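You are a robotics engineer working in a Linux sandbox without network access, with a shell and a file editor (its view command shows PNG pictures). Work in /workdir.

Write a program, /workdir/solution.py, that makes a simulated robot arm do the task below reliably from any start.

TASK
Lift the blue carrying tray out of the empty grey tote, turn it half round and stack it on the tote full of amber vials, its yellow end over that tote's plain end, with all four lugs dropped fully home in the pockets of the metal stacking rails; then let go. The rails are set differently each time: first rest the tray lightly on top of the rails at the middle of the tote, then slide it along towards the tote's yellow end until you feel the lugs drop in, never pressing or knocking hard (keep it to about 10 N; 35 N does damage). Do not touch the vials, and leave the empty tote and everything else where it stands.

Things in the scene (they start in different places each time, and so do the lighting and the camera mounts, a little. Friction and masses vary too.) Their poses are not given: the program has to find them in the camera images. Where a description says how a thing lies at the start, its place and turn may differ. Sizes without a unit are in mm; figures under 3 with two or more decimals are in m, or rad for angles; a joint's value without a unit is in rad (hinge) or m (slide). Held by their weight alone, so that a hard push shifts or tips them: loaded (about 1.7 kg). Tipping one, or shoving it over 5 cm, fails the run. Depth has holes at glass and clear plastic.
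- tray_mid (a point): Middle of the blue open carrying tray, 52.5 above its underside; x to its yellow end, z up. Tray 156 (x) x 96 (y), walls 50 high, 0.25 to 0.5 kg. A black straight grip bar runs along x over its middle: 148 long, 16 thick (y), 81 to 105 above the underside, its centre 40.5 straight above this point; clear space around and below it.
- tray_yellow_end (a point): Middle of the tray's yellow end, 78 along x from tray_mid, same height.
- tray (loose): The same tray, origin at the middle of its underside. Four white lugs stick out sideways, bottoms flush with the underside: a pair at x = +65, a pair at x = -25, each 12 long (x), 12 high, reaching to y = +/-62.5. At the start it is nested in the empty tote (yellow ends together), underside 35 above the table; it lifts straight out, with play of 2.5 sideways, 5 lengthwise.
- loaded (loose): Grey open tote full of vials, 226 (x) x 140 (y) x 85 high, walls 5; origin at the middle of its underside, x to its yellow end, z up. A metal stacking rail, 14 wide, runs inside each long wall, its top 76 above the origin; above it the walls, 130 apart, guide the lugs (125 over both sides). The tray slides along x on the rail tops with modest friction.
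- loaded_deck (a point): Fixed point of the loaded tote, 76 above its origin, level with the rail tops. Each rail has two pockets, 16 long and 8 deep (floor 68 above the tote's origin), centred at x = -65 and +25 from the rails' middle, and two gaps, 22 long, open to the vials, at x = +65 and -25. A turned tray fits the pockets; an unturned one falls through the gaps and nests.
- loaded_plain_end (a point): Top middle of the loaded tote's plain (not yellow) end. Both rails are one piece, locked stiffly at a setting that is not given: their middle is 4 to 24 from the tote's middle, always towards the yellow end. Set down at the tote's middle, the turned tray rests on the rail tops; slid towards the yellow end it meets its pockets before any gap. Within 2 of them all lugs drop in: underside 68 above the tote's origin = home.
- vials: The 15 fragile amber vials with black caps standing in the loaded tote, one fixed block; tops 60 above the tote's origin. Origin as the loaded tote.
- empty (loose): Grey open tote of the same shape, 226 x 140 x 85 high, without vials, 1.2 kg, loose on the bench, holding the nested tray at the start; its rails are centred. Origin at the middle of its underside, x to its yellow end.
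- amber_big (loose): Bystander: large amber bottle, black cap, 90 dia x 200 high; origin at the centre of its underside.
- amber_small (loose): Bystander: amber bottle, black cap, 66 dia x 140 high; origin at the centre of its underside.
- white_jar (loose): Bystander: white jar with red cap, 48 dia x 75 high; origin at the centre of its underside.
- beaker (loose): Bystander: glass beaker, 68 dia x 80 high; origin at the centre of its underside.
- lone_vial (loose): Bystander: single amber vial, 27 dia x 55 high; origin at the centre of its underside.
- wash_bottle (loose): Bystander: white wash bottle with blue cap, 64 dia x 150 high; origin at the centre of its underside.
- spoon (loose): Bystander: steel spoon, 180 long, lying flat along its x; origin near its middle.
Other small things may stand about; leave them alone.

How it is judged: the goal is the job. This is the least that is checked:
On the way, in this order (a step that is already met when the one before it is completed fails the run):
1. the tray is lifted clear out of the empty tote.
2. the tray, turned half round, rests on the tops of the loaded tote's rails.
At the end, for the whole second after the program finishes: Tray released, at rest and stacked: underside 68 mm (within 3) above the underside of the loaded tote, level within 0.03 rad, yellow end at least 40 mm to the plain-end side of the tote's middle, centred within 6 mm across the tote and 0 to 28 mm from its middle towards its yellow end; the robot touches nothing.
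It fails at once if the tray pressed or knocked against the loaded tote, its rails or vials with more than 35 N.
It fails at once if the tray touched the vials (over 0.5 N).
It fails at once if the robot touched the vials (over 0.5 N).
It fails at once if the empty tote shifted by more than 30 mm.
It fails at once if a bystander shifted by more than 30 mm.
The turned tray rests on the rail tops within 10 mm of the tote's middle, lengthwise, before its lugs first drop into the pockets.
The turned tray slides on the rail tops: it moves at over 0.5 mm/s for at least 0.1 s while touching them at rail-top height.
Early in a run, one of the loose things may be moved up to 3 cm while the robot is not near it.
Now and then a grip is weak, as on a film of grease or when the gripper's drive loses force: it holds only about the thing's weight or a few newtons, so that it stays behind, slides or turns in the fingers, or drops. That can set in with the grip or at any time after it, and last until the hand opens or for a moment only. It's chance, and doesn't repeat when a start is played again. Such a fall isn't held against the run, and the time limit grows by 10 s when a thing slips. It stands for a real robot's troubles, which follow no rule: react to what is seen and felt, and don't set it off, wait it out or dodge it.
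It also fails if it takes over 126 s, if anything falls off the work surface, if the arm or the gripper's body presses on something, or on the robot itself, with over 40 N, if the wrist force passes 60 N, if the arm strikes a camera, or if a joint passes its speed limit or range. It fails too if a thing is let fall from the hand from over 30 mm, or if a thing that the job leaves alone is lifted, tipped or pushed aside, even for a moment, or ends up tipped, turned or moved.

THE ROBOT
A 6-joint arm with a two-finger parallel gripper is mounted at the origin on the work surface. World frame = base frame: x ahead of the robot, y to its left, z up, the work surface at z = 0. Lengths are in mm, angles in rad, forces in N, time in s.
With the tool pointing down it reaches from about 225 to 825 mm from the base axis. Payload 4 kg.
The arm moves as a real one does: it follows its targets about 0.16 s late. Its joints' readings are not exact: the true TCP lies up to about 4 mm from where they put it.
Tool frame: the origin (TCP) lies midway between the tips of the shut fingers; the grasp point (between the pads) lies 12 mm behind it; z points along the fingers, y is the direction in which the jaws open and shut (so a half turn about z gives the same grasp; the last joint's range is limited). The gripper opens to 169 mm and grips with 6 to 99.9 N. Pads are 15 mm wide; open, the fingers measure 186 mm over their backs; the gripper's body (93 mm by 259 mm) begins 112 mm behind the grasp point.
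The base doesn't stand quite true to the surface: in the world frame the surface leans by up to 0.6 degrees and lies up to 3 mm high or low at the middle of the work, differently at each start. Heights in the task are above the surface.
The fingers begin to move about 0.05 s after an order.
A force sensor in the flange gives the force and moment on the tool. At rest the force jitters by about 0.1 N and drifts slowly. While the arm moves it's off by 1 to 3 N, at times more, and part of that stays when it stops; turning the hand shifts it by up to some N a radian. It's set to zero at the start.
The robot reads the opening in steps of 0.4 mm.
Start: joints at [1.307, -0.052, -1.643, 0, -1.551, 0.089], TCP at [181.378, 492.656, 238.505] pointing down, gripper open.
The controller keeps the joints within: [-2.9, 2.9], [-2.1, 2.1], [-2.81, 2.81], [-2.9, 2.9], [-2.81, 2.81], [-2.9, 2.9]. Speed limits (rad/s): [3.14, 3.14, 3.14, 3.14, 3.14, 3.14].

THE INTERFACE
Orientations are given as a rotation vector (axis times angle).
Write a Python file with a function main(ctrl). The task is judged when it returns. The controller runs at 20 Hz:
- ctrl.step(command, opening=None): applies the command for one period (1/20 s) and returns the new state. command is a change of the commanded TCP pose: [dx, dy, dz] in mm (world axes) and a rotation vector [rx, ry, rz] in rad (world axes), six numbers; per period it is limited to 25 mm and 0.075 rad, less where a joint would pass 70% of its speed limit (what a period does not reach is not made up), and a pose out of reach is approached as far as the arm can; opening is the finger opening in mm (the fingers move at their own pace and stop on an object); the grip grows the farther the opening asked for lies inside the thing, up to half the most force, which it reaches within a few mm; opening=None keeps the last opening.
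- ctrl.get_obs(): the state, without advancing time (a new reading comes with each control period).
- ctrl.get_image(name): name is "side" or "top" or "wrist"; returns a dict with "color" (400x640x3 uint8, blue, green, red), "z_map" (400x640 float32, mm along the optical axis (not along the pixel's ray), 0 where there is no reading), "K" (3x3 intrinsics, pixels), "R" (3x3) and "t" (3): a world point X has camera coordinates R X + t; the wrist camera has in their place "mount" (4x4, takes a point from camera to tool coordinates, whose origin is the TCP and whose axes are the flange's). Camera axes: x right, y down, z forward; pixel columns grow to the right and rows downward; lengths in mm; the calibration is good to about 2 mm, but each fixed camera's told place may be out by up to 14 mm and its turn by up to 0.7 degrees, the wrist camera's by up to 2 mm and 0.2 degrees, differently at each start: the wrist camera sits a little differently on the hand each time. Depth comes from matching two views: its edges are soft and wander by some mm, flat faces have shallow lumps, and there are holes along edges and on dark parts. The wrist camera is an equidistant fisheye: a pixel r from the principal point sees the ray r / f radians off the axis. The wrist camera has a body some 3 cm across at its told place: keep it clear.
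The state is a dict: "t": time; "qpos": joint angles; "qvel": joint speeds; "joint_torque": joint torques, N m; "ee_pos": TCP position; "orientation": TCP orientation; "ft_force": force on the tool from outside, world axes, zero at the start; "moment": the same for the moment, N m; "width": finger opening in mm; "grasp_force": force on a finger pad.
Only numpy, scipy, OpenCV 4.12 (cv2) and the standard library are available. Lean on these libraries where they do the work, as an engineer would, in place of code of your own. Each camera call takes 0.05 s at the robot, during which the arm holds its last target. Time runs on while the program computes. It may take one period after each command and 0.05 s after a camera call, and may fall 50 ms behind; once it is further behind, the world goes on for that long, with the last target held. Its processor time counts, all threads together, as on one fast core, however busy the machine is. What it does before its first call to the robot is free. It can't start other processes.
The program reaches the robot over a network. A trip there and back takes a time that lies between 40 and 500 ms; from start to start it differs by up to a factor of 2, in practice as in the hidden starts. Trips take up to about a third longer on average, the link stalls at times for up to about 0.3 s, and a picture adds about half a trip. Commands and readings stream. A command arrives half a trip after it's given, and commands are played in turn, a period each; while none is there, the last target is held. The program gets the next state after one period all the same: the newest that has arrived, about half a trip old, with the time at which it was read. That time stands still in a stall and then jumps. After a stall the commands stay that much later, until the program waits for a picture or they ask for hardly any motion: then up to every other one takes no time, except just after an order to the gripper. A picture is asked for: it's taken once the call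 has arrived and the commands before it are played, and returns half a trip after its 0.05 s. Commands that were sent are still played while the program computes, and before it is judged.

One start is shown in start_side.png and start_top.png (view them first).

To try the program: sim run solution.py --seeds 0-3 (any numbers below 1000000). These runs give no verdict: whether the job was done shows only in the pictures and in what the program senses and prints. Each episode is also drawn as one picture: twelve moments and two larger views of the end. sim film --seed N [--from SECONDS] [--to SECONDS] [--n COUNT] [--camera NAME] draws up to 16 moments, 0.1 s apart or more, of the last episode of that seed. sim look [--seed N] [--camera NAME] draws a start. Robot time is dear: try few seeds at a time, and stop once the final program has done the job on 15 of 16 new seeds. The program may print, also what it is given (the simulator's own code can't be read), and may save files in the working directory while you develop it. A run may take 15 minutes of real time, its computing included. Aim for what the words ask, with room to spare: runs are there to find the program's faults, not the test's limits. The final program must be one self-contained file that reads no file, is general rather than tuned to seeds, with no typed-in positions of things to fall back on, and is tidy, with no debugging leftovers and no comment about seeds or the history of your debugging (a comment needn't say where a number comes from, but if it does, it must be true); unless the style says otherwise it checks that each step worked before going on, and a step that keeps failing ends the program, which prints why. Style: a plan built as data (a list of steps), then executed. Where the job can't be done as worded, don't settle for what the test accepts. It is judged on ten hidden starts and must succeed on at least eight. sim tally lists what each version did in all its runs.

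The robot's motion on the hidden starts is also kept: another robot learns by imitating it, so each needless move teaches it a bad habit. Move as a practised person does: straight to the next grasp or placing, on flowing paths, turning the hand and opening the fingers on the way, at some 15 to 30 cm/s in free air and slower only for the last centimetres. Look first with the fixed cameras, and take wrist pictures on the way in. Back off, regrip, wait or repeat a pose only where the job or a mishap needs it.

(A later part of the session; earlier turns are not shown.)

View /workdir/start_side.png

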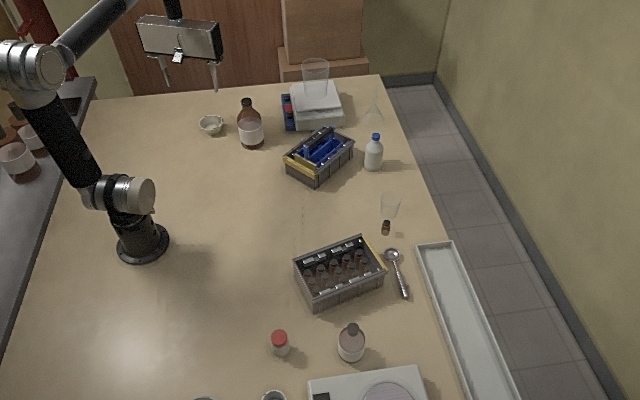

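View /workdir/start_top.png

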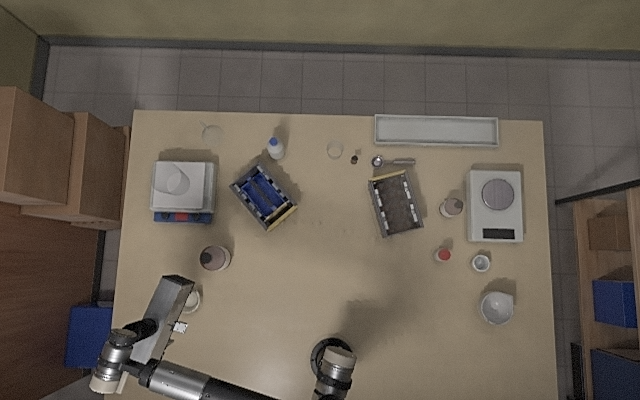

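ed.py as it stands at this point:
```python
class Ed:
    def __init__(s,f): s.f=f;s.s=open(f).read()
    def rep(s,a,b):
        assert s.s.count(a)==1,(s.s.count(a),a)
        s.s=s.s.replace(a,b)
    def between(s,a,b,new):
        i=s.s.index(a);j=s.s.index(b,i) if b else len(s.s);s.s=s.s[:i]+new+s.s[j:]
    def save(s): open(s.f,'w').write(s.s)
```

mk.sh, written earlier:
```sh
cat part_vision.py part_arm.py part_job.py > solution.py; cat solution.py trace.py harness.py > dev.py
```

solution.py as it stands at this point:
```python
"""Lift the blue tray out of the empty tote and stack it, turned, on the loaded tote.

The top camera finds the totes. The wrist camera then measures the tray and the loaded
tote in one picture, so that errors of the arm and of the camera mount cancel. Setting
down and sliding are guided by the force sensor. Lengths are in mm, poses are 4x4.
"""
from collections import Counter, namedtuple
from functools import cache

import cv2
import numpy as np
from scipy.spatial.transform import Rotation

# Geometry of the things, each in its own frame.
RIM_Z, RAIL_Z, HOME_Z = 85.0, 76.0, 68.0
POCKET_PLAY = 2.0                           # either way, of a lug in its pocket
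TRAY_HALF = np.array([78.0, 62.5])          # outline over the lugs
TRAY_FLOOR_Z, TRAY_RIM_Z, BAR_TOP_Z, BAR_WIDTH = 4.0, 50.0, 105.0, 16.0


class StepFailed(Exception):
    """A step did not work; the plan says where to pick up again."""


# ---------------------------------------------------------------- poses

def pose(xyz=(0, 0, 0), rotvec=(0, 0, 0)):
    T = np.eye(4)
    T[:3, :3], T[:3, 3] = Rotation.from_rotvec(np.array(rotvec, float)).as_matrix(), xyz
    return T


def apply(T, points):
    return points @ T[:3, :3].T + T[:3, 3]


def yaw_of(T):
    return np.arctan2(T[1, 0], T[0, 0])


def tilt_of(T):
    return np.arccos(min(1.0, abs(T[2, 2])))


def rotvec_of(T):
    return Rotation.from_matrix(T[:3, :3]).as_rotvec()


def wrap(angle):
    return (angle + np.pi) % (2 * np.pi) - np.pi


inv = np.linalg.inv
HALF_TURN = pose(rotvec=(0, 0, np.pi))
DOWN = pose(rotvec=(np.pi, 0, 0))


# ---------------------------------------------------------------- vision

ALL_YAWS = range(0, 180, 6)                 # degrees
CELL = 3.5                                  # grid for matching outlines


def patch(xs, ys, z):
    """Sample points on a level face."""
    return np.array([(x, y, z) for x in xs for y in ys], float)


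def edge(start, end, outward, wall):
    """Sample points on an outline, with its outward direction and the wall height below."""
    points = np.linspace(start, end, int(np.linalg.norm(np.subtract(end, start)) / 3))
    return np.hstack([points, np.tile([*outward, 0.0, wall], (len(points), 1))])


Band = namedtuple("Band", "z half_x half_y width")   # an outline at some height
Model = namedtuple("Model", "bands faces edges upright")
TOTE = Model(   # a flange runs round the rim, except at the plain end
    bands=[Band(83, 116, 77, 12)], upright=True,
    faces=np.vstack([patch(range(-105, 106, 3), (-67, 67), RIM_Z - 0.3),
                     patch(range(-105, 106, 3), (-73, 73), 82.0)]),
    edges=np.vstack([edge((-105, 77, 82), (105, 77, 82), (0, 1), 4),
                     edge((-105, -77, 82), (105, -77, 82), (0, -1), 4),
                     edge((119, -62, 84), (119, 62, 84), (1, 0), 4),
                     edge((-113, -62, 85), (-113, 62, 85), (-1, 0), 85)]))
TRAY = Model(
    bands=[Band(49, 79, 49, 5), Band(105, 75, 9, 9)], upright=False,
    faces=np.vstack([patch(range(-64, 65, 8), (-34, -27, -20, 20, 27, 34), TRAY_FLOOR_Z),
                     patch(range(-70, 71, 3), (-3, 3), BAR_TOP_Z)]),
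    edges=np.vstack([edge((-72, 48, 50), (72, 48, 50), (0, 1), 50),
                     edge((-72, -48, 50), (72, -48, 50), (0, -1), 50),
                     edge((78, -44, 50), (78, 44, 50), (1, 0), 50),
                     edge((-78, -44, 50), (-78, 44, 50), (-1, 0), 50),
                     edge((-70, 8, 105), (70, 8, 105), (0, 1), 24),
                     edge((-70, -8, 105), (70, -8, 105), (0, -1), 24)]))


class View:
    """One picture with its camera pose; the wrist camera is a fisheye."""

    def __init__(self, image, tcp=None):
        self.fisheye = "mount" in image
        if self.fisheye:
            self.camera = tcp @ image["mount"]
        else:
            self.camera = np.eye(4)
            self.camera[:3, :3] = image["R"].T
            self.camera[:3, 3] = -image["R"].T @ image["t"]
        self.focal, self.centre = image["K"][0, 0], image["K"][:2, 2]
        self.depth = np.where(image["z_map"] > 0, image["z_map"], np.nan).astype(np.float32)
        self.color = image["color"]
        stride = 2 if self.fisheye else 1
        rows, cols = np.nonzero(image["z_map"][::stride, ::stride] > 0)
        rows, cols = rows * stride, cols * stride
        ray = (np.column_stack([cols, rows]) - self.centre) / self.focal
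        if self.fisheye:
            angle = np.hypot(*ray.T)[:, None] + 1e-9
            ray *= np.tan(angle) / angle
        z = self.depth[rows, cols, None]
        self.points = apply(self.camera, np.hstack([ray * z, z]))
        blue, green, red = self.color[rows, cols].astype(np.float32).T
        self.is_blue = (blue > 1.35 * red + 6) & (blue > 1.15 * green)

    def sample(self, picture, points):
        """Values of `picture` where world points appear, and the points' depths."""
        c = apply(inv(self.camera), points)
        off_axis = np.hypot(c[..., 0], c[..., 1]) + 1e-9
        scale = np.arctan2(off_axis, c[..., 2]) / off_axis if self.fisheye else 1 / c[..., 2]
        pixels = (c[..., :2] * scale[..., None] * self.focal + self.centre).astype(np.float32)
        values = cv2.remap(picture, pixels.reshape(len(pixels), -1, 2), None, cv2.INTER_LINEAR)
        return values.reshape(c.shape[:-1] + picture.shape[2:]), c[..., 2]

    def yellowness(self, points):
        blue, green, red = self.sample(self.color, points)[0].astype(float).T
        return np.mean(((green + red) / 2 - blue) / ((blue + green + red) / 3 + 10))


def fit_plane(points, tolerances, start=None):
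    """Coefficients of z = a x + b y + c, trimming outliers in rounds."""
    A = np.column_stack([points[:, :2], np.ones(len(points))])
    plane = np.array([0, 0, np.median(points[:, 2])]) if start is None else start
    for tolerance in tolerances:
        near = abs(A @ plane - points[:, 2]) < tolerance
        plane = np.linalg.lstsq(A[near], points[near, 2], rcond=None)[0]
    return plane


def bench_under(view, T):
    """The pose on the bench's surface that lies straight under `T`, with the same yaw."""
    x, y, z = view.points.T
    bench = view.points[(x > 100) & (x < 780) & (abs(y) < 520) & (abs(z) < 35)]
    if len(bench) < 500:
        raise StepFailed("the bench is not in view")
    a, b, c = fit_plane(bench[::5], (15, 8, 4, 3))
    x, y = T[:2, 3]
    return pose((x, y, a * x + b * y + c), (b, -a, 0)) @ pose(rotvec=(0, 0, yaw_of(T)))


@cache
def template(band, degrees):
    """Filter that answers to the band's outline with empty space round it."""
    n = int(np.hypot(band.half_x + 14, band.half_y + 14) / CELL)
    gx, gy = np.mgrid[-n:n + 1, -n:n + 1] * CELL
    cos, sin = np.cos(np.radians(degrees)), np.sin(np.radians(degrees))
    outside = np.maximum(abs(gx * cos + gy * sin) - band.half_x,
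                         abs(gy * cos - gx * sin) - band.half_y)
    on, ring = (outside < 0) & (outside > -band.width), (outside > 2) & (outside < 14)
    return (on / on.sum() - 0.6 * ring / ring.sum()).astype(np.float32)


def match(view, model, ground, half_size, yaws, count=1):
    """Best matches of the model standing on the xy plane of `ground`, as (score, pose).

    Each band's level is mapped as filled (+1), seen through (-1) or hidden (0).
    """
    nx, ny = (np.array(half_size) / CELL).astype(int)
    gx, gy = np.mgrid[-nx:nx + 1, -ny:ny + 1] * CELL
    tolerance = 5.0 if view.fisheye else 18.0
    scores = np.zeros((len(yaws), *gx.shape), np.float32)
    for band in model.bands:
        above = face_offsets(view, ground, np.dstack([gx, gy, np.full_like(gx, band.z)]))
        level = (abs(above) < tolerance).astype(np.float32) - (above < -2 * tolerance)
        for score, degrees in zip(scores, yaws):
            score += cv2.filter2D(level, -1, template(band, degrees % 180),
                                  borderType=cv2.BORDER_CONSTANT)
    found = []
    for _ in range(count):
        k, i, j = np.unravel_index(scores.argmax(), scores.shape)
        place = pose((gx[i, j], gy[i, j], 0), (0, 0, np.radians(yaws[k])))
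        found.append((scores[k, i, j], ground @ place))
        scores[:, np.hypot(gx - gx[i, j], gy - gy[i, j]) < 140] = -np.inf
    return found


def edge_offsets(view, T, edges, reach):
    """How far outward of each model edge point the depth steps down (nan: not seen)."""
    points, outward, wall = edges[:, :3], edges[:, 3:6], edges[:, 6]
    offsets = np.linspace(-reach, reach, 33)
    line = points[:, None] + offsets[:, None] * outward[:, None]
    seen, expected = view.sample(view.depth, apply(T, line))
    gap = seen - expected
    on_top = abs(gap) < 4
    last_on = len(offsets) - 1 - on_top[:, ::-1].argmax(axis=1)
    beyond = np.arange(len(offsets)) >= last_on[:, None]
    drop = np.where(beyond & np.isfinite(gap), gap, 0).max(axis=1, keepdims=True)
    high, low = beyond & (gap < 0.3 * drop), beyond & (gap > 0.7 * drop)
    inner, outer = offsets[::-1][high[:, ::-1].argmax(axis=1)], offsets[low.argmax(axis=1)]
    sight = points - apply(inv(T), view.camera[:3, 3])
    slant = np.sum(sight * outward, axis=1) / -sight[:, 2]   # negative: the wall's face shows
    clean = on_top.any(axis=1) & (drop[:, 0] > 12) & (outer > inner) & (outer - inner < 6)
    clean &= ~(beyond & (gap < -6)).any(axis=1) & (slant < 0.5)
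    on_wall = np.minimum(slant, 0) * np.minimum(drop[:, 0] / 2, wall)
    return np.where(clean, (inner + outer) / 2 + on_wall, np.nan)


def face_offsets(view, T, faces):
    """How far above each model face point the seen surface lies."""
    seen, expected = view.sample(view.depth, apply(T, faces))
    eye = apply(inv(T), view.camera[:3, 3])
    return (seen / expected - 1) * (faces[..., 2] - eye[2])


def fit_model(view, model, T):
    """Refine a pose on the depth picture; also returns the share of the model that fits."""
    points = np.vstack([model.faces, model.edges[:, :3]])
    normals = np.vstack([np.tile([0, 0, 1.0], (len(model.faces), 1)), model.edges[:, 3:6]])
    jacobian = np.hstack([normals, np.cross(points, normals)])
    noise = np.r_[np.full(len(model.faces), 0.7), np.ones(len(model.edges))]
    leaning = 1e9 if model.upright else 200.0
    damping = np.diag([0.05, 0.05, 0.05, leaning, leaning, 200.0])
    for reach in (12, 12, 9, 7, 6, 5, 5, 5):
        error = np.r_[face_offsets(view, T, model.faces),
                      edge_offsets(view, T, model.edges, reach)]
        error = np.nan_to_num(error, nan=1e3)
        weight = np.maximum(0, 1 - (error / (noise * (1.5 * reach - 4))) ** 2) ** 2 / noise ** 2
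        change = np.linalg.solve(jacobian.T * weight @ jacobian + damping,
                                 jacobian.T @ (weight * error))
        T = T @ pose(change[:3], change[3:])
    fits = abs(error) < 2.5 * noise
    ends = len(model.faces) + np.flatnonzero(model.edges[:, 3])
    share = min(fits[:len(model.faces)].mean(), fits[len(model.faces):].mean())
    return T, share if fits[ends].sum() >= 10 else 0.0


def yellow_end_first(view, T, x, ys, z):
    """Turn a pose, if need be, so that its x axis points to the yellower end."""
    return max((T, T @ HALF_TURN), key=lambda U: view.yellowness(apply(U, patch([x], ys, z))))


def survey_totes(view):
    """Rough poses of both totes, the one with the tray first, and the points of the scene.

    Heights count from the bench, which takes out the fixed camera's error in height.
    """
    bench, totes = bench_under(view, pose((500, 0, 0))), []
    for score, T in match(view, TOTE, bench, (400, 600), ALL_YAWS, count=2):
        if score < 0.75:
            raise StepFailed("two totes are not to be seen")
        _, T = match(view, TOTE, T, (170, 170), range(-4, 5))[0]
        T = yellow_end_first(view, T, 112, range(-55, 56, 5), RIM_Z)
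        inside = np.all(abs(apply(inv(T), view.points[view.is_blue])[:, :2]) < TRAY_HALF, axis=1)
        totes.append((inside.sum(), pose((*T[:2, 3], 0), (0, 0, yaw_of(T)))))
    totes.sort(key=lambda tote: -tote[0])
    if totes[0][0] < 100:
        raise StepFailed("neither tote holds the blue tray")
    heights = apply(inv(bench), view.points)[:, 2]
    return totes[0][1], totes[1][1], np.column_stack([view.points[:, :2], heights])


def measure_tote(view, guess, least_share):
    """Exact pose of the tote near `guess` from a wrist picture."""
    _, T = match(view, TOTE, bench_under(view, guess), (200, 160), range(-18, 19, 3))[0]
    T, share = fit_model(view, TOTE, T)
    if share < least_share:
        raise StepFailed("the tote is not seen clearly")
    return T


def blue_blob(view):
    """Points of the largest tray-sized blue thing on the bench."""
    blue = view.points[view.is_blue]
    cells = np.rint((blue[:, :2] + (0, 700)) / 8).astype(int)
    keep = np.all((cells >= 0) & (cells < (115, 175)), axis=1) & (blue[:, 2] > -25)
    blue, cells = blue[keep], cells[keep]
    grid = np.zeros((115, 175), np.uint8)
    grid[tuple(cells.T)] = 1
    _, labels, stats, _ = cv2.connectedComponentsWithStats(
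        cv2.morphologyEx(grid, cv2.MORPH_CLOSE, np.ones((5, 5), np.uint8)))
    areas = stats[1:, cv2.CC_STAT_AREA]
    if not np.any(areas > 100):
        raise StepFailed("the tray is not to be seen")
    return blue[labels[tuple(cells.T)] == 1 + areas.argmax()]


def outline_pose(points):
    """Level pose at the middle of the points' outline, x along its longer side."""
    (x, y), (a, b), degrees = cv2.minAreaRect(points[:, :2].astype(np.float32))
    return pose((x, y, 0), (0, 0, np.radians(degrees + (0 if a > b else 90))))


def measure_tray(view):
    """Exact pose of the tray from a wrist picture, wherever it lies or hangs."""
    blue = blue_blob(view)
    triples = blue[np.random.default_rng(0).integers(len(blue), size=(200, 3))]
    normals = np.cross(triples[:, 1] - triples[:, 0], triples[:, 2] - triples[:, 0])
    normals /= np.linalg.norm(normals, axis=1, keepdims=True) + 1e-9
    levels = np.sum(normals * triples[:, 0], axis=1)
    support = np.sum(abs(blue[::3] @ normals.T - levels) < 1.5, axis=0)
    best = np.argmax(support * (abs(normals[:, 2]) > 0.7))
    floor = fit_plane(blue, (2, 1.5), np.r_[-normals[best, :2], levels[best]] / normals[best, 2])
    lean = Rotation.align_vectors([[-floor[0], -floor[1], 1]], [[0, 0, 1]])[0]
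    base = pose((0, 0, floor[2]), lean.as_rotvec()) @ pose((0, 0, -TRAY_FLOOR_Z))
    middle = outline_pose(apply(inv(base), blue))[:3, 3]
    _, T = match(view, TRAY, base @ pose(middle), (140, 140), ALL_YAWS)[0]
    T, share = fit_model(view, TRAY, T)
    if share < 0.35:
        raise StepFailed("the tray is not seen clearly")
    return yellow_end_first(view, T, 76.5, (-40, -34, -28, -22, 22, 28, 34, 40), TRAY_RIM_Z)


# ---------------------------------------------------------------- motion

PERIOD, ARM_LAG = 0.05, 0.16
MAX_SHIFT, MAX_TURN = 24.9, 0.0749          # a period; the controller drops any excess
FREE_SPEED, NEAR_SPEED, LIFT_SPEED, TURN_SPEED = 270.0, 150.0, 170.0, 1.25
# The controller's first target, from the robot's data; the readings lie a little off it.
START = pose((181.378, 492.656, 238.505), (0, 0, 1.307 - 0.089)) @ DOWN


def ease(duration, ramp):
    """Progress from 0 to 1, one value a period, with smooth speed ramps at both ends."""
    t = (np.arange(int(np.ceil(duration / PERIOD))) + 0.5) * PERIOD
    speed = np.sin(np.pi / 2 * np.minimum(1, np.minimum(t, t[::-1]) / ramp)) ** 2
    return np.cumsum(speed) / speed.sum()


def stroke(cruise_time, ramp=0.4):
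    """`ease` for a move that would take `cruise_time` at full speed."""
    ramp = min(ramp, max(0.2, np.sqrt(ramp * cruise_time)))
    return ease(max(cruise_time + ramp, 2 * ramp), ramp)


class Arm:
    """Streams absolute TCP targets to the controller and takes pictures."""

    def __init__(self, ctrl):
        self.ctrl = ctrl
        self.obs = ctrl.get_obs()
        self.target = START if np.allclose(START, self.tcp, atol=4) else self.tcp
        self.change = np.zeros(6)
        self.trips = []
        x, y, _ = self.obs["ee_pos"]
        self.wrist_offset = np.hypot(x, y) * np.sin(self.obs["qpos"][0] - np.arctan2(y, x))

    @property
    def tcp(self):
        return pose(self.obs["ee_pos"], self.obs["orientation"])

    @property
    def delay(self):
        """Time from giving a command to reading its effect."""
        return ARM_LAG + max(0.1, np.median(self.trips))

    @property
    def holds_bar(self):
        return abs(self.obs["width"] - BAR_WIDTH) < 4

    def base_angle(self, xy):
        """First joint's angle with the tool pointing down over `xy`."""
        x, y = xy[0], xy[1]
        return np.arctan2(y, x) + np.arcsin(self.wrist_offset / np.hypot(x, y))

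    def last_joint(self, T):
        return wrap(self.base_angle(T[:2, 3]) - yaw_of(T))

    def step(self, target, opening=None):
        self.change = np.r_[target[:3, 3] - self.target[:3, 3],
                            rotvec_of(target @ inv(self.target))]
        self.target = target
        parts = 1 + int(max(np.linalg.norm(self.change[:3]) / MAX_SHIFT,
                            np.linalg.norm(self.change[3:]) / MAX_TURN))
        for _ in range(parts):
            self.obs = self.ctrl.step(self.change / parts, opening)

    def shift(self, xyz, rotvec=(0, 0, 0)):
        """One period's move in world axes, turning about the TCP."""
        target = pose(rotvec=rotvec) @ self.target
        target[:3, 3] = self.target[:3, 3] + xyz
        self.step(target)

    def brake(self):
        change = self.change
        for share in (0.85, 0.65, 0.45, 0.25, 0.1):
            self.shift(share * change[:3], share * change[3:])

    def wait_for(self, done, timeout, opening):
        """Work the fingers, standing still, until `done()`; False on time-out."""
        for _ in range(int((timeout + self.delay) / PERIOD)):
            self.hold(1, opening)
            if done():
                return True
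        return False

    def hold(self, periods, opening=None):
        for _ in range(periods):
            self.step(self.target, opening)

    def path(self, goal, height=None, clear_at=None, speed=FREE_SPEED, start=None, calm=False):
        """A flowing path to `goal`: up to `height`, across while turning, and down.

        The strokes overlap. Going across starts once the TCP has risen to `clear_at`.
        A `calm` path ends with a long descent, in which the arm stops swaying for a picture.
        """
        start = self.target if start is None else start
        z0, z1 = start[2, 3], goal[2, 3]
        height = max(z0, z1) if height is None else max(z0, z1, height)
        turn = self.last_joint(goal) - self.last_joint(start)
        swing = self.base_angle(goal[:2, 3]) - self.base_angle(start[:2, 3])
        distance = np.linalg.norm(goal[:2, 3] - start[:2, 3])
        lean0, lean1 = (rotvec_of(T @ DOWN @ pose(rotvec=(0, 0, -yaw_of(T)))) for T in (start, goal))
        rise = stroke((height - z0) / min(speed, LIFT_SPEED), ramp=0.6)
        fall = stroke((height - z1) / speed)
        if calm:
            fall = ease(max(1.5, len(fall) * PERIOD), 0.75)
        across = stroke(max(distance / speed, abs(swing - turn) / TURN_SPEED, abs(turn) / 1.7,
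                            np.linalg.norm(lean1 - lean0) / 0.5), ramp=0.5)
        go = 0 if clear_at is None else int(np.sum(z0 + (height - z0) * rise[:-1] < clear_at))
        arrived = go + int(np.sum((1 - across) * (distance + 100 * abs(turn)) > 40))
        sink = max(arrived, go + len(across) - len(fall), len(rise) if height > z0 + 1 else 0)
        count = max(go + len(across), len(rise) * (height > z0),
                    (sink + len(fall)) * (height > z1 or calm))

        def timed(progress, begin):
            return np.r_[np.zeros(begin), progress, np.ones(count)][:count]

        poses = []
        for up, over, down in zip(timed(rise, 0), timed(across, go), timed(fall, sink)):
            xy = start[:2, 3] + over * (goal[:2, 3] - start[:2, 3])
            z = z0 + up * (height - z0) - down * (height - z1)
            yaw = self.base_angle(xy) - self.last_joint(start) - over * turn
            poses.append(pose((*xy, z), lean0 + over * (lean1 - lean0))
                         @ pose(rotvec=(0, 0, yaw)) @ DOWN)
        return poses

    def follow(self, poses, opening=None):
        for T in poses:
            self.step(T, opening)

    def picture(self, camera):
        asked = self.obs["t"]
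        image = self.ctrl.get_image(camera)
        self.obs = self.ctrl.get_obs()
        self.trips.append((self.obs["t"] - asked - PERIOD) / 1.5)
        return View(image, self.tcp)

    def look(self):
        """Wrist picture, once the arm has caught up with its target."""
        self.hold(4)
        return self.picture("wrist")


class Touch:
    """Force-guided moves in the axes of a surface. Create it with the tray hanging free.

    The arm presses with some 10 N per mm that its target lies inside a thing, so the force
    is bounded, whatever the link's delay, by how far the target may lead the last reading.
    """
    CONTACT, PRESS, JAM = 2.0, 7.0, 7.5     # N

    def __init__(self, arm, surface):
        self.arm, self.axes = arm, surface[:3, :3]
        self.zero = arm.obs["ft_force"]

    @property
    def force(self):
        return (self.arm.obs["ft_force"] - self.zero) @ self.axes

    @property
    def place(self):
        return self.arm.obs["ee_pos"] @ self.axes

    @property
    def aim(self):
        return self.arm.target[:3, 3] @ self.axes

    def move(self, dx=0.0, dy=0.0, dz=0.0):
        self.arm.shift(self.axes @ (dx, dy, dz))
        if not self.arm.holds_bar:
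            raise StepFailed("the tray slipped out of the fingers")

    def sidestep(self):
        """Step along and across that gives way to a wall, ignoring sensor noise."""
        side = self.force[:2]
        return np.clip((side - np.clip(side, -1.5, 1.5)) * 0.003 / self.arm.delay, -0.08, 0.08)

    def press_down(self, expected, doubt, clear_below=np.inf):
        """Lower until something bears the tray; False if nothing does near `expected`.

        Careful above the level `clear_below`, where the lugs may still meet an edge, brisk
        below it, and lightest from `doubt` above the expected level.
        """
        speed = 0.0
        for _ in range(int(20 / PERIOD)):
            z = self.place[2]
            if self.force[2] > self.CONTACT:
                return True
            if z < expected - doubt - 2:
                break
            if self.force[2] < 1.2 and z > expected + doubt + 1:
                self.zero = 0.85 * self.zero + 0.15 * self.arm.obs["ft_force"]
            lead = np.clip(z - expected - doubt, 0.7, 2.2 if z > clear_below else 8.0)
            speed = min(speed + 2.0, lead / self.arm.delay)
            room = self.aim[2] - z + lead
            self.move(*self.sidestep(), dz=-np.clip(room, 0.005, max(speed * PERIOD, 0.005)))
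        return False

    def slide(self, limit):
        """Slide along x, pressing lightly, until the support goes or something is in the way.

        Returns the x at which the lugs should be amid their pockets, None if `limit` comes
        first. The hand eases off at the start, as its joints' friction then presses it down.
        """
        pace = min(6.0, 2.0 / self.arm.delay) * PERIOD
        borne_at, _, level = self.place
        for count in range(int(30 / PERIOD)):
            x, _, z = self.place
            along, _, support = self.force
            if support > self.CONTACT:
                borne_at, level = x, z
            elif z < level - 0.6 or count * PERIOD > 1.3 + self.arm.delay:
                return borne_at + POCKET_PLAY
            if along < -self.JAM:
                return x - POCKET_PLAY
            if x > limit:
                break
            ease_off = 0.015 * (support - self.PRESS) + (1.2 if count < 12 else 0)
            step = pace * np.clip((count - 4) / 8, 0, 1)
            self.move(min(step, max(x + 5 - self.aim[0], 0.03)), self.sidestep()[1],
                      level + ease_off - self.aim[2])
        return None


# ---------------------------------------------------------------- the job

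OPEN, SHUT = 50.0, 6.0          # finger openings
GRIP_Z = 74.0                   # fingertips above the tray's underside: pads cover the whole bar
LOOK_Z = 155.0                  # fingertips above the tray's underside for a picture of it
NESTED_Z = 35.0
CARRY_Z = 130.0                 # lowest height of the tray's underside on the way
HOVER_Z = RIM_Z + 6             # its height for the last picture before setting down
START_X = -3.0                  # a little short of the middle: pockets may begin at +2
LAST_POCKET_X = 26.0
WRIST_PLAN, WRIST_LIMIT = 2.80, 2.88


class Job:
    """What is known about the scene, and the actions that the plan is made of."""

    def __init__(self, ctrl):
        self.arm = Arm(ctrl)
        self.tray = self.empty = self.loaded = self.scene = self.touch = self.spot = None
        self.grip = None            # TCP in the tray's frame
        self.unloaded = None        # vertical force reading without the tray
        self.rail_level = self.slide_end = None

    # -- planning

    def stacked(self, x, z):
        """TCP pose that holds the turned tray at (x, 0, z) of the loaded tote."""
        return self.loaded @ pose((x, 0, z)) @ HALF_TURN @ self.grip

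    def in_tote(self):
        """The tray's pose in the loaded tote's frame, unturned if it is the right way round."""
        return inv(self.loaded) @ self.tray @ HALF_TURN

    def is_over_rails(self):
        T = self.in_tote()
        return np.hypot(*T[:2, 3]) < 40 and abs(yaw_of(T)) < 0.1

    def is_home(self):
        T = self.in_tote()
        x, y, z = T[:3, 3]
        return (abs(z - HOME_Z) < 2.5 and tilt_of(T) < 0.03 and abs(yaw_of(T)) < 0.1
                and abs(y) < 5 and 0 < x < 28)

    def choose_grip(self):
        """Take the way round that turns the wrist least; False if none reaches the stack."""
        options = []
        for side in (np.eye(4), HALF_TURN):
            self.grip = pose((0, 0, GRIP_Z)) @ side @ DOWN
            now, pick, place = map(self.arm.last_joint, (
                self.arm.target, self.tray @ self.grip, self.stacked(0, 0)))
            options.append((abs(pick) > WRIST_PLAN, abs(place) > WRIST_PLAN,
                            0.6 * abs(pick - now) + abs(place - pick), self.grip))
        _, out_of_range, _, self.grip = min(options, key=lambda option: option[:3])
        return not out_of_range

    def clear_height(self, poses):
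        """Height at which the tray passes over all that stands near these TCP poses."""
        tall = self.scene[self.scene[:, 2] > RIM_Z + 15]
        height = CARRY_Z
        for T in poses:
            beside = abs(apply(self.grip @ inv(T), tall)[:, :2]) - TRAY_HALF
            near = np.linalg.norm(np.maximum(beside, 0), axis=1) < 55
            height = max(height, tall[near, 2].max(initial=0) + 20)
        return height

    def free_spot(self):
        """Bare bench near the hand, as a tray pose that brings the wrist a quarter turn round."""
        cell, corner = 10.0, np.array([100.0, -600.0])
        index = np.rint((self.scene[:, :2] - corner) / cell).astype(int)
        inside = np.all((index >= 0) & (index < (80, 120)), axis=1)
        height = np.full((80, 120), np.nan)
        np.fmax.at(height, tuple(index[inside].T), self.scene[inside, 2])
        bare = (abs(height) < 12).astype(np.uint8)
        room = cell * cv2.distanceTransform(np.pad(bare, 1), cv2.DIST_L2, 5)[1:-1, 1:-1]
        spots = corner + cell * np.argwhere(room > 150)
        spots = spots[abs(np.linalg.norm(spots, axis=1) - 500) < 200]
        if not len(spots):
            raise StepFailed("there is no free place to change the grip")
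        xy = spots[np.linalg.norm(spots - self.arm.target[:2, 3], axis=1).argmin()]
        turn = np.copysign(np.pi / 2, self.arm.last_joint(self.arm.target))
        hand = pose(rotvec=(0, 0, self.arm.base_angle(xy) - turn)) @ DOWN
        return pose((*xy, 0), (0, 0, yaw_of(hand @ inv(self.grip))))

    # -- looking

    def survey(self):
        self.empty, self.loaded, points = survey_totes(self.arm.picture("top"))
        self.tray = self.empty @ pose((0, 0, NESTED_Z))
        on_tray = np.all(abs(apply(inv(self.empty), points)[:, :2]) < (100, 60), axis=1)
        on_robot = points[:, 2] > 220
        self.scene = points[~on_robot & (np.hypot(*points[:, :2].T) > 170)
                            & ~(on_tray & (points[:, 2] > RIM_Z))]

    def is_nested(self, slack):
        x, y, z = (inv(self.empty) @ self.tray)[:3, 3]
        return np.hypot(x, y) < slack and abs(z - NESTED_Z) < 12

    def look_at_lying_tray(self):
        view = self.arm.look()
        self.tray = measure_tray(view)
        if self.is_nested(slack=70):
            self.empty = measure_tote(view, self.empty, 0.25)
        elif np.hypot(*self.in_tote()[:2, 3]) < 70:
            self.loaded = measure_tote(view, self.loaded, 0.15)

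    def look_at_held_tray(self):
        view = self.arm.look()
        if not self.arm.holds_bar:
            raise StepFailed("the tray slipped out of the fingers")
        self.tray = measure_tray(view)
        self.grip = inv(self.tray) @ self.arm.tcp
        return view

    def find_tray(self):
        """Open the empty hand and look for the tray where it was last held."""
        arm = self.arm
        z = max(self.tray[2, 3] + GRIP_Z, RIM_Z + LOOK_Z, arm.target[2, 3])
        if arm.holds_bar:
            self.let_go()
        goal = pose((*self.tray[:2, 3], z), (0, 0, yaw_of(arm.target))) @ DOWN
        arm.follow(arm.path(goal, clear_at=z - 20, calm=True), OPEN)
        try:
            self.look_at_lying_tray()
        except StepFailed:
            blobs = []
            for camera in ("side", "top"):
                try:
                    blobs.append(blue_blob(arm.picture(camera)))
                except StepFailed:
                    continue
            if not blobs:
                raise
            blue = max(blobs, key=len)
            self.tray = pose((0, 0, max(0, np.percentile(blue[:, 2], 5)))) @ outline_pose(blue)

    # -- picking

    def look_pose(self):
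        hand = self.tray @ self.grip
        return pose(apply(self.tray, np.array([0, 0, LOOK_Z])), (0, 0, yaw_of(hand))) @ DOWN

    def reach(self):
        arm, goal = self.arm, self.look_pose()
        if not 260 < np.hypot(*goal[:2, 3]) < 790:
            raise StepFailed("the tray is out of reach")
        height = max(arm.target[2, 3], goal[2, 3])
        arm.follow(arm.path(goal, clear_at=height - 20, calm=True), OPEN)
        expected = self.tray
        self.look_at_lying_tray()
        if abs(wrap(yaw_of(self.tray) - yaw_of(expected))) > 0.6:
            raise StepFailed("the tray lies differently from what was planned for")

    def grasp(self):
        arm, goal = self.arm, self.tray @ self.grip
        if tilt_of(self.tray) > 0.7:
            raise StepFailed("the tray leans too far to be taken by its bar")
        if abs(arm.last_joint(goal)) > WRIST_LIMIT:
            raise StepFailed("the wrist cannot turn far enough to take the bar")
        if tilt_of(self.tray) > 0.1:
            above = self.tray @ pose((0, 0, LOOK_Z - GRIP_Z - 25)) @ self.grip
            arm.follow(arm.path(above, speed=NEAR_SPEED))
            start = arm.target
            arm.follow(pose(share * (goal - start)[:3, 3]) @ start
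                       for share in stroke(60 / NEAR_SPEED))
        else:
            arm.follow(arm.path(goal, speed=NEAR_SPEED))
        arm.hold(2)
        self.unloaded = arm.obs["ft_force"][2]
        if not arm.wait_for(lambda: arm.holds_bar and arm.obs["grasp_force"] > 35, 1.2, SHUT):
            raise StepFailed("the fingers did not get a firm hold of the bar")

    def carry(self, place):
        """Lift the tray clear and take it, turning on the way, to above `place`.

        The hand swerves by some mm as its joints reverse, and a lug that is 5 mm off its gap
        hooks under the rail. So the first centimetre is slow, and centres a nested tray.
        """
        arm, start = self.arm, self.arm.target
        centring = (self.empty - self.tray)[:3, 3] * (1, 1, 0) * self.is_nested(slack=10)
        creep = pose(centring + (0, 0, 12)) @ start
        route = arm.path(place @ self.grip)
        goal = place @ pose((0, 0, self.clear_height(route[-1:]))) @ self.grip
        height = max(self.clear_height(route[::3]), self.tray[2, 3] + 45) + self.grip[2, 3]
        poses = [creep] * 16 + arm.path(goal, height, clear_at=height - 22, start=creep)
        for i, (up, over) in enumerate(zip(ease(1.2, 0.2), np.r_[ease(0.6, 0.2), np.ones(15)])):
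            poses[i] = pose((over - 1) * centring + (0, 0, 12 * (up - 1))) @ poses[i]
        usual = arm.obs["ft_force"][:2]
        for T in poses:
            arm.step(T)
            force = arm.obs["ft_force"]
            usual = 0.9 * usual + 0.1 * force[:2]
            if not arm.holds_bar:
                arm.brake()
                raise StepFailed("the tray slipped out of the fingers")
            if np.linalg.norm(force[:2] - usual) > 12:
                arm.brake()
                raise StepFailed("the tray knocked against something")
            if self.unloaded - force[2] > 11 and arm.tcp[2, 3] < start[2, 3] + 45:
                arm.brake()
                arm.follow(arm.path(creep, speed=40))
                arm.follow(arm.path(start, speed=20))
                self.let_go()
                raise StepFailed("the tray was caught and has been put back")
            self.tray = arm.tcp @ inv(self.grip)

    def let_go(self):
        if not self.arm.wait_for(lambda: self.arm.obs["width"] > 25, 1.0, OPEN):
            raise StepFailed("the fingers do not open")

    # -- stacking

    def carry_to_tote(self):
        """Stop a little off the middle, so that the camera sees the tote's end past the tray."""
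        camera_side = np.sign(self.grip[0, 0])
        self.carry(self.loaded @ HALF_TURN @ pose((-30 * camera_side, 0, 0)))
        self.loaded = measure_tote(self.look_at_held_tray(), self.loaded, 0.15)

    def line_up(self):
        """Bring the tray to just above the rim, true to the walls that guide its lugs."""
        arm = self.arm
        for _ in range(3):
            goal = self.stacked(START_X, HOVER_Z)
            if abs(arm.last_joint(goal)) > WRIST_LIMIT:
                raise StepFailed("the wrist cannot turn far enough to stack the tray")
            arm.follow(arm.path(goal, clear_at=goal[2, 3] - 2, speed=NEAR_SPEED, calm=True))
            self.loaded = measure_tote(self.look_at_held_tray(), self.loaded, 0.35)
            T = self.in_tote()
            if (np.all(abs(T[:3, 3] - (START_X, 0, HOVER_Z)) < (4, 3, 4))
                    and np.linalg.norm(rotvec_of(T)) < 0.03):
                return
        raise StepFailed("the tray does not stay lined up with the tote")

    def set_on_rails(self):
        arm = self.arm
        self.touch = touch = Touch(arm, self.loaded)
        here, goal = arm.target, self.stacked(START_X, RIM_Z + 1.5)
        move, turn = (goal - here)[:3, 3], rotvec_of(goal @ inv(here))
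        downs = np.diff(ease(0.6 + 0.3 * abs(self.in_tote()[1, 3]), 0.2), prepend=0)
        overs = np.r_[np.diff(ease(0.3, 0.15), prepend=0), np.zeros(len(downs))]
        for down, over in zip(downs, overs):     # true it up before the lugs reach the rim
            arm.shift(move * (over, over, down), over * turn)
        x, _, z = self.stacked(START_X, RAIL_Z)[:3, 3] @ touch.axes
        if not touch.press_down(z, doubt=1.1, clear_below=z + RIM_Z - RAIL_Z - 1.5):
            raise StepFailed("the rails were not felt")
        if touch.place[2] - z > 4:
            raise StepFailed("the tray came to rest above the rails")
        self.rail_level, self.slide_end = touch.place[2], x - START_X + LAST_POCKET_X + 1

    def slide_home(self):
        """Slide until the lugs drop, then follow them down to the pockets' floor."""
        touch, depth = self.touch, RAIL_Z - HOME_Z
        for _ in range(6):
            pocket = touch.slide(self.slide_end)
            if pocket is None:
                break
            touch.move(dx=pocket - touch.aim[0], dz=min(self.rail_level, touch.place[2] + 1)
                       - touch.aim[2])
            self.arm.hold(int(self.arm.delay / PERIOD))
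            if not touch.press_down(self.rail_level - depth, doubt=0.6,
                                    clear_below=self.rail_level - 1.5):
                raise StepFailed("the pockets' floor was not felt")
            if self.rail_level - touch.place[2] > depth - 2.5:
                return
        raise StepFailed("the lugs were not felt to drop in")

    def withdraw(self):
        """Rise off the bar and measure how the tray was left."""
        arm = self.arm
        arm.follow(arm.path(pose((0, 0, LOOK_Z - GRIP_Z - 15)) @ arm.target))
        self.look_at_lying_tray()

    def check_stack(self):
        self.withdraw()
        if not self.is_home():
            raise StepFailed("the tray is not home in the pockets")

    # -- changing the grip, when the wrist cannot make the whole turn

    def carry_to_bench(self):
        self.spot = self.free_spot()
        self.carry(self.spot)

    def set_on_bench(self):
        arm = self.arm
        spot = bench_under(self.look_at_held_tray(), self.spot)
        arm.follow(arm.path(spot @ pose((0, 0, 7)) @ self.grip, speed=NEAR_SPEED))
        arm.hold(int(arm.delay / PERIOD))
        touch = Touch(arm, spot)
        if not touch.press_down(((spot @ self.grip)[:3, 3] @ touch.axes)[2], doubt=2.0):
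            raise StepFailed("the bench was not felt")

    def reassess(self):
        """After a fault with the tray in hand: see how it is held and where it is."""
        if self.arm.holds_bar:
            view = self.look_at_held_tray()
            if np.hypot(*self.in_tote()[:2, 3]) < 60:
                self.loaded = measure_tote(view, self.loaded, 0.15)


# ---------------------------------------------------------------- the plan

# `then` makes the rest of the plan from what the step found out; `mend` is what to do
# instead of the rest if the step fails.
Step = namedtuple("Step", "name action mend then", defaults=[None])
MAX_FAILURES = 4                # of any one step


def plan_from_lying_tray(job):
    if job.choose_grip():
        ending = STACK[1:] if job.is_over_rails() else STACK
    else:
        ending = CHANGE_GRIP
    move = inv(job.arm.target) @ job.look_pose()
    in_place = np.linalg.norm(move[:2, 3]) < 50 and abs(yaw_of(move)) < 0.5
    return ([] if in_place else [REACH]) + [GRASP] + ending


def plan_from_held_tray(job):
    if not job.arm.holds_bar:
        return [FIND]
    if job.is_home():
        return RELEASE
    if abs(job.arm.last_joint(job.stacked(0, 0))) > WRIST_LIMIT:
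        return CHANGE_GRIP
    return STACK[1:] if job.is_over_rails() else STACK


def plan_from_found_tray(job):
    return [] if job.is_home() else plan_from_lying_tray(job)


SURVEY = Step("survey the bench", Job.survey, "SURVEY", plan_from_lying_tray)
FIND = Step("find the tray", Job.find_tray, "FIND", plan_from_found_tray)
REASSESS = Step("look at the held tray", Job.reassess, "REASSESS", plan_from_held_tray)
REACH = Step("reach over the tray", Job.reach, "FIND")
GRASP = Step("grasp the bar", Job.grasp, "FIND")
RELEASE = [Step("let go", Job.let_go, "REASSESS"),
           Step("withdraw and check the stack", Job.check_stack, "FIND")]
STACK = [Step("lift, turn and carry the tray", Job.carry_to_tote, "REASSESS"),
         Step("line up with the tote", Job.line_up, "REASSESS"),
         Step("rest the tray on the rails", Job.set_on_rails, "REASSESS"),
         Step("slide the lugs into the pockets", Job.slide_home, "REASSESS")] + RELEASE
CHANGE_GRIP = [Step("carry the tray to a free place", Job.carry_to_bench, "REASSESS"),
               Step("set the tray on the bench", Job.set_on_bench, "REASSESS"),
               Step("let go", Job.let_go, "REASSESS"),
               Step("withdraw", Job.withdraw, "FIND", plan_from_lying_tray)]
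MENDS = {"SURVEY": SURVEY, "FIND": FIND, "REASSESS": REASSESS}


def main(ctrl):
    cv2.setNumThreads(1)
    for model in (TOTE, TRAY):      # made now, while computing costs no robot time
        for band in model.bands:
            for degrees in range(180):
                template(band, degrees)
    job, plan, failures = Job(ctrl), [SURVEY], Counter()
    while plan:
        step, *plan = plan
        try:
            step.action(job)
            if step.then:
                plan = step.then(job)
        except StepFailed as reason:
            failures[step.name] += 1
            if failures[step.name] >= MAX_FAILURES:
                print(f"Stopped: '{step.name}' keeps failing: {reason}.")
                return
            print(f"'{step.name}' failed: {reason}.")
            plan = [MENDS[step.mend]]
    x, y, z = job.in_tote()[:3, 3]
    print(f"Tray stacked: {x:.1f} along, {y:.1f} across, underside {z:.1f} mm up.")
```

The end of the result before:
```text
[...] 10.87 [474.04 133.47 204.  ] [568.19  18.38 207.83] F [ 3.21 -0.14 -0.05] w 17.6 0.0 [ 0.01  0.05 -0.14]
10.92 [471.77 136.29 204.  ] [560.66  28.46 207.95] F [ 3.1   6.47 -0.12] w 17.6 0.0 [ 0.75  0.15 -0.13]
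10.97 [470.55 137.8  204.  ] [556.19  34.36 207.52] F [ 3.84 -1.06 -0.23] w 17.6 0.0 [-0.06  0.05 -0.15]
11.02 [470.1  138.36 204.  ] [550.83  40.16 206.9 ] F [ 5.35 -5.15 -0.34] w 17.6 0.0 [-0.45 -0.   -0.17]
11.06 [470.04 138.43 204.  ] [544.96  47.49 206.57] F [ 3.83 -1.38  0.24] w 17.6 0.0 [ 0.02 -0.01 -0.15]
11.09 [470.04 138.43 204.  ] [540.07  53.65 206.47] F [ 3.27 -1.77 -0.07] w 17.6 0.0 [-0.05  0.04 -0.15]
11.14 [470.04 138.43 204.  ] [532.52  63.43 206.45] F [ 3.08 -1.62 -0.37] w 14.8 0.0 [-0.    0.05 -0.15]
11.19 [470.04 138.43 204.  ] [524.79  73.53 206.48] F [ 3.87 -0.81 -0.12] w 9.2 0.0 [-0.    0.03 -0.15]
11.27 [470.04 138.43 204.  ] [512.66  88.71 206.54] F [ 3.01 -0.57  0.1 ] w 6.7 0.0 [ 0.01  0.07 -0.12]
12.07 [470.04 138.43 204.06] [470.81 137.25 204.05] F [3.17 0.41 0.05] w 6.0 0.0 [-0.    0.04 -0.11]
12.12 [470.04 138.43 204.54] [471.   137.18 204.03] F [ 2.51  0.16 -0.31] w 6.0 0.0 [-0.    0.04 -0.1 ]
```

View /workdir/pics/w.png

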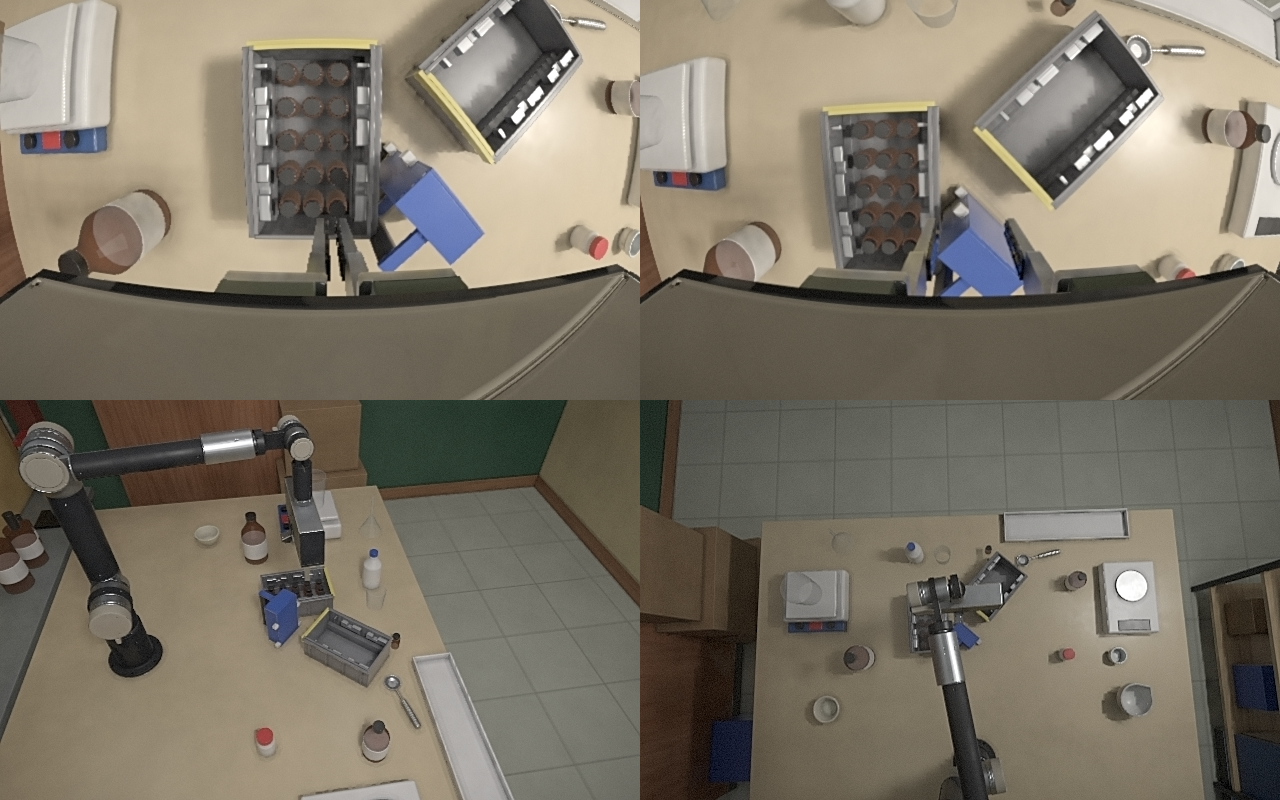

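```bash
cd /workdir; python - <<'E'
from ed import Ed
e=Ed('part_arm.py')
e.between("    def press_down","        speed = 0.0",'''    def press_down(self, expected, doubt):
        """Lower until something bears the tray; False if nothing does near `expected`.

        The touch is lightest from `doubt` above the expected level on.
        """
''')
e.rep("0.7, 2.2 if z > clear_below else 8.0)","0.7, 2.8)")
e.rep("dz=-np.clip(room, 0.005, max(speed * PERIOD, 0.005))","dz=-max(0.005, min(room, speed * PERIOD))")
e.save()
e=Ed('part_job.py')
e.rep(", clear_below=z + RIM_Z - RAIL_Z - 1.5)",")")
e.rep(""",
                                    clear_below=self.rail_level - 1.5)""",")")
e.rep("        self.grip = None ","        self.seen_closely = False   # whether self.tray is exact enough to grasp by\n        self.grip = None ")
e.rep('''        view = self.arm.look()
        self.tray = measure_tray(view)
        if self.is_nested''','''        view, self.seen_closely = self.arm.look(), False
        self.tray, self.seen_closely = measure_tray(view), True
        if self.is_nested''')
e.rep("(0, 0, yaw_of(arm.target))) @ DOWN","(0, 0, yaw_of(self.tray @ self.grip))) @ DOWN")
e.rep("            self.tray = pose((0, 0, max(0, np.percentile(blue[:, 2], 5)))) @ outline_pose(blue)","            underside = max(0, np.percentile(blue[:, 2], 95) - TRAY_RIM_Z)\n            self.tray = pose((0, 0, underside)) @ outline_pose(blue)")
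e.rep("    return ([] if in_place else [REACH])","    return ([] if in_place and job.seen_closely else [REACH])")
e.rep("return [] if job.is_home() else","return [] if job.seen_closely and job.is_home() else")
e.save()
e=Ed('part_vision.py')
e.rep('"the tray is not seen clearly"','"no upright tray is seen; it may have fallen over"')
e.save()
E
sh mk.sh
inj(){ (cat solution.py trace.py; sed "s/__INJ__/$1/" inject.py; cat harness.py) > inj$2.py; sim run inj$2.py --seeds $2 | grep -v -e survey -e 'let go'; }
inj "('frac',0.45,8)" 21; inj "('slide',6,30)" 19
sed 's/WRIST_PLAN, WRIST_LIMIT = 2.80/WRIST_PLAN, WRIST_LIMIT = 2.60/' dev.py > cg.py; sim run cg.py --seeds 17
```

```text
seed 21: ran (43.2 s, 0.67 s of it while the program computed)
  peaks (forces smoothed over 0.04 s; joint_speed as a share of its limit): {'wrist_N': 5.57, 'joint_speed': 0.27}
  printed:
      6.1 reach ove tray [ 569.12 -270.83   40.37   -0.16    0.31   30.34] loaded [677.42 259.17 -15.  ] [0.62, 0.6]
      7.9 grasp the q6 -0.89 delay 0.47 err [-0.26  0.4  -0.29] in tote [ 1.96 -1.38 34.85] 
    inject at 10.4333
     11.7 lift, tur rel [  30.8  -216.16  134.48    0.11   -0.19  -50.94] grip [ 0.  0. 74. -0.  0.] L [677.42 259.17   0.   -15.  ] pull 5.8 
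    'lift, turn and carry the tray' failed: the tray slipped out of the fingers.
     11.7 look at t rel [  30.8  -216.16  134.48    0.11   -0.19  -50.94] grip [ 0.  0. 74. -0.  0.] L [677.42 259.17   0.   -15.  ] 
     15.2 find the  tray [579.6  -41.32   3.53   0.52  -0.01  86.47] loaded [677.42 259.17 -15.  ] [0.66]
     18.1 reach ove tray [580.76 -42.5    4.06   0.04   0.    86.47] loaded [677.42 259.17 -15.  ] [0.84]
     19.9 grasp the q6 -1.50 delay 0.54 err [-0.02  0.16 -0.31] in tote [124.45 191.88  -0.31] 
     24.1 lift, tur rel [ 22.14  34.64 128.81   0.2   -0.75  -0.85] grip [-0.37 -0.   74.17  0.12 -0.08] L [673.1  223.59   1.8  -14.23] pull 7.1 [0.6, 0.55]
     26.7 line up w rel [-4.24 -1.85 90.37 -0.09  0.19 -0.01] grip [-0.27 -0.07 74.16  0.17 -0.11] L [675.45 225.27   2.5  -14.24] [0.61, 0.72]
     32.0 rest the  Fmax [0.57 0.54 2.28] Fmin [-0.56 -1.   -0.69] medz 0.1 at [-3.04 -0.15 76.31] 
     39.2 slide the Fmax [0.96 0.7  4.61] Fmin [-1.38 -1.31 -0.95] medz 0.3 at [ 6.3  -0.12 68.34] 
     41.6 withdraw  rel [ 5.32  0.49 67.97  0.24  0.02  0.31] grip [-0.27 -0.07 74.16  0.17 -0.11] L [675.38 225.28   2.86 -14.32] [0.74, 0.7]
    Tray stacked: 5.3 along, 0.5 across, underside 68.0 mm up.
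    saved /workdir/data/r_49313.pkl
seed 21 drawn, picture: /workdir/pics/film_32_21.png
1 run
seed 19: ran (59.59 s, 0.72 s of it while the program computed)
  peaks (forces smoothed over 0.04 s; joint_speed as a share of its limit): {'wrist_N': 5.08, 'joint_speed': 0.51}
  printed:
      5.8 reach ove tray [590.17 137.58  36.17  -0.13  -0.41  70.47] loaded [ 566.51 -248.5   -14.  ] [0.73, 0.68]
      7.8 grasp the q6 2.21 delay 0.59 err [-0.49  0.01 -0.34] in tote [ 2.08  0.53 35.02] 
     12.3 lift, tur rel [-29.12   3.   133.1   -0.76   0.15   0.75] grip [ 0.08  1.24 73.87  0.23  0.15] L [ 566.43 -249.12   -2.64  -14.77] pull 5.6 [0.6, 0.55]
     14.7 line up w rel [-3.03  2.08 88.95  0.22  0.06  0.47] grip [ 0.12  1.23 73.94  0.06  0.25] L [ 566.41 -251.17   -0.58  -15.3 ] [0.6, 0.73]
     21.0 rest the  Fmax [0.55 0.58 2.33] Fmin [-0.48 -0.7  -0.4 ] medz 0.2 at [-3.09 -0.11 76.29] 
    inject at 24.0917
     33.7 slide the Fmax [1.56 0.72 7.54] Fmin [-3.11 -0.73 -0.57] medz 5.0 at [27.05 -0.06 73.89] 
    'slide the lugs into the pockets' failed: the lugs were not felt to drop in.
     34.7 look at t rel [17.82 -0.09 69.2   0.    2.08 -0.19] grip [-8.56  1.29 78.93  0.03 -1.85] L [ 566.42 -251.09   -0.51  -15.14] [0.59, 0.61]
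     37.9 line up w rel [-3.02 -0.22 88.92 -0.03 -0.83 -0.04] grip [-9.76  1.24 80.95  0.06 -0.99] L [ 566.49 -251.     -0.57  -15.07] [0.58, 0.68]
     43.9 rest the  Fmax [0.55 0.81 2.75] Fmin [-0.51 -0.73 -1.14] medz -0.1 at [-2.83 -0.04 76.2 ] 
     55.4 slide the Fmax [0.67 1.16 7.88] Fmin [-2.31 -0.6  -0.97] medz 4.5 at [15.6   0.03 68.2 ] 
     58.0 withdraw  rel [16.3  -0.12 68.17  0.06 -0.05  0.67] grip [-9.76  1.24 80.95  0.06 -0.99] L [ 566.91 -250.22   -0.55  -15.77] [0.71, 0.6]
    Tray stacked: 16.3 along, -0.1 across, underside 68.2 mm up.
    saved /workdir/data/r_38703.pkl
seed 19 drawn, picture: /workdir/pics/film_33_19.png
1 run
seed 17: ran (41.08 s, 0.61 s of it while the program computed)
  peaks (forces smoothed over 0.04 s; joint_speed as a share of its limit): {'wrist_N': 5.26, 'joint_speed': 0.34}
  printed:
      0.5 survey th tray [ 492.98 -129.12   35.      0.      0.      6.  ] loaded [622.87 143.47  -4.  ] 
      5.9 reach ove tray [ 505.16 -144.39   39.9     0.27   -0.2     5.22] loaded [622.87 143.47  -4.  ] [0.74, 0.72]
      7.9 grasp the q6 -0.29 delay 0.57 err [ 0.4  -0.41 -0.29] in tote [ 0.52 -0.56 34.87] 
      7.9 carry the  
    'carry the tray to a free place' failed: there is no free place to change the grip.
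      8.9 look at t rel [ -97.53 -294.56   39.51   -0.24    0.23 -170.97] grip [ 0.4  -0.6  74.59  0.03  0.  ] L [622.87 143.47   0.    -4.  ] [0.43]
     14.3 lift, tur rel [ 15.65  29.08 123.09  -0.66   0.13   0.88] grip [ 0.65 -0.43 74.73  0.16  0.16] L [634.93 115.61   6.7   -4.75] pull 3.8 [0.59, 0.56]
     16.9 line up w rel [-3.27  0.69 90.34 -0.11 -0.08  0.05] grip [ 0.44 -0.37 74.6   0.05  0.  ] L [635.24 115.11   7.52  -4.78] [0.61, 0.72]
     23.2 rest the  Fmax [0.79 0.82 2.36] Fmin [-0.59 -0.59 -0.72] medz 0.1 at [-3.    0.11 75.79] 
     36.7 slide the Fmax [0.5  0.67 7.5 ] Fmin [-2.9  -0.84 -0.93] medz 4.8 at [21.59 -0.04 67.88] 
     37.4 let go    tray [631.84 114.79  97.85  -0.71   0.14 175.27] loaded [635.24 115.11  -4.78] 
     39.4 withdraw  rel [20.86 -0.48 67.64  0.21  0.    0.07] grip [ 0.44 -0.37 74.6   0.05  0.  ] L [635.62 115.84   8.29  -4.77] [0.74, 0.76]
    Tray stacked: 20.9 along, -0.5 across, underside 67.6 mm up.
    saved /workdir/data/r_60799.pkl
seed 17 drawn, picture: /workdir/pics/film_34_17.png
1 run
```

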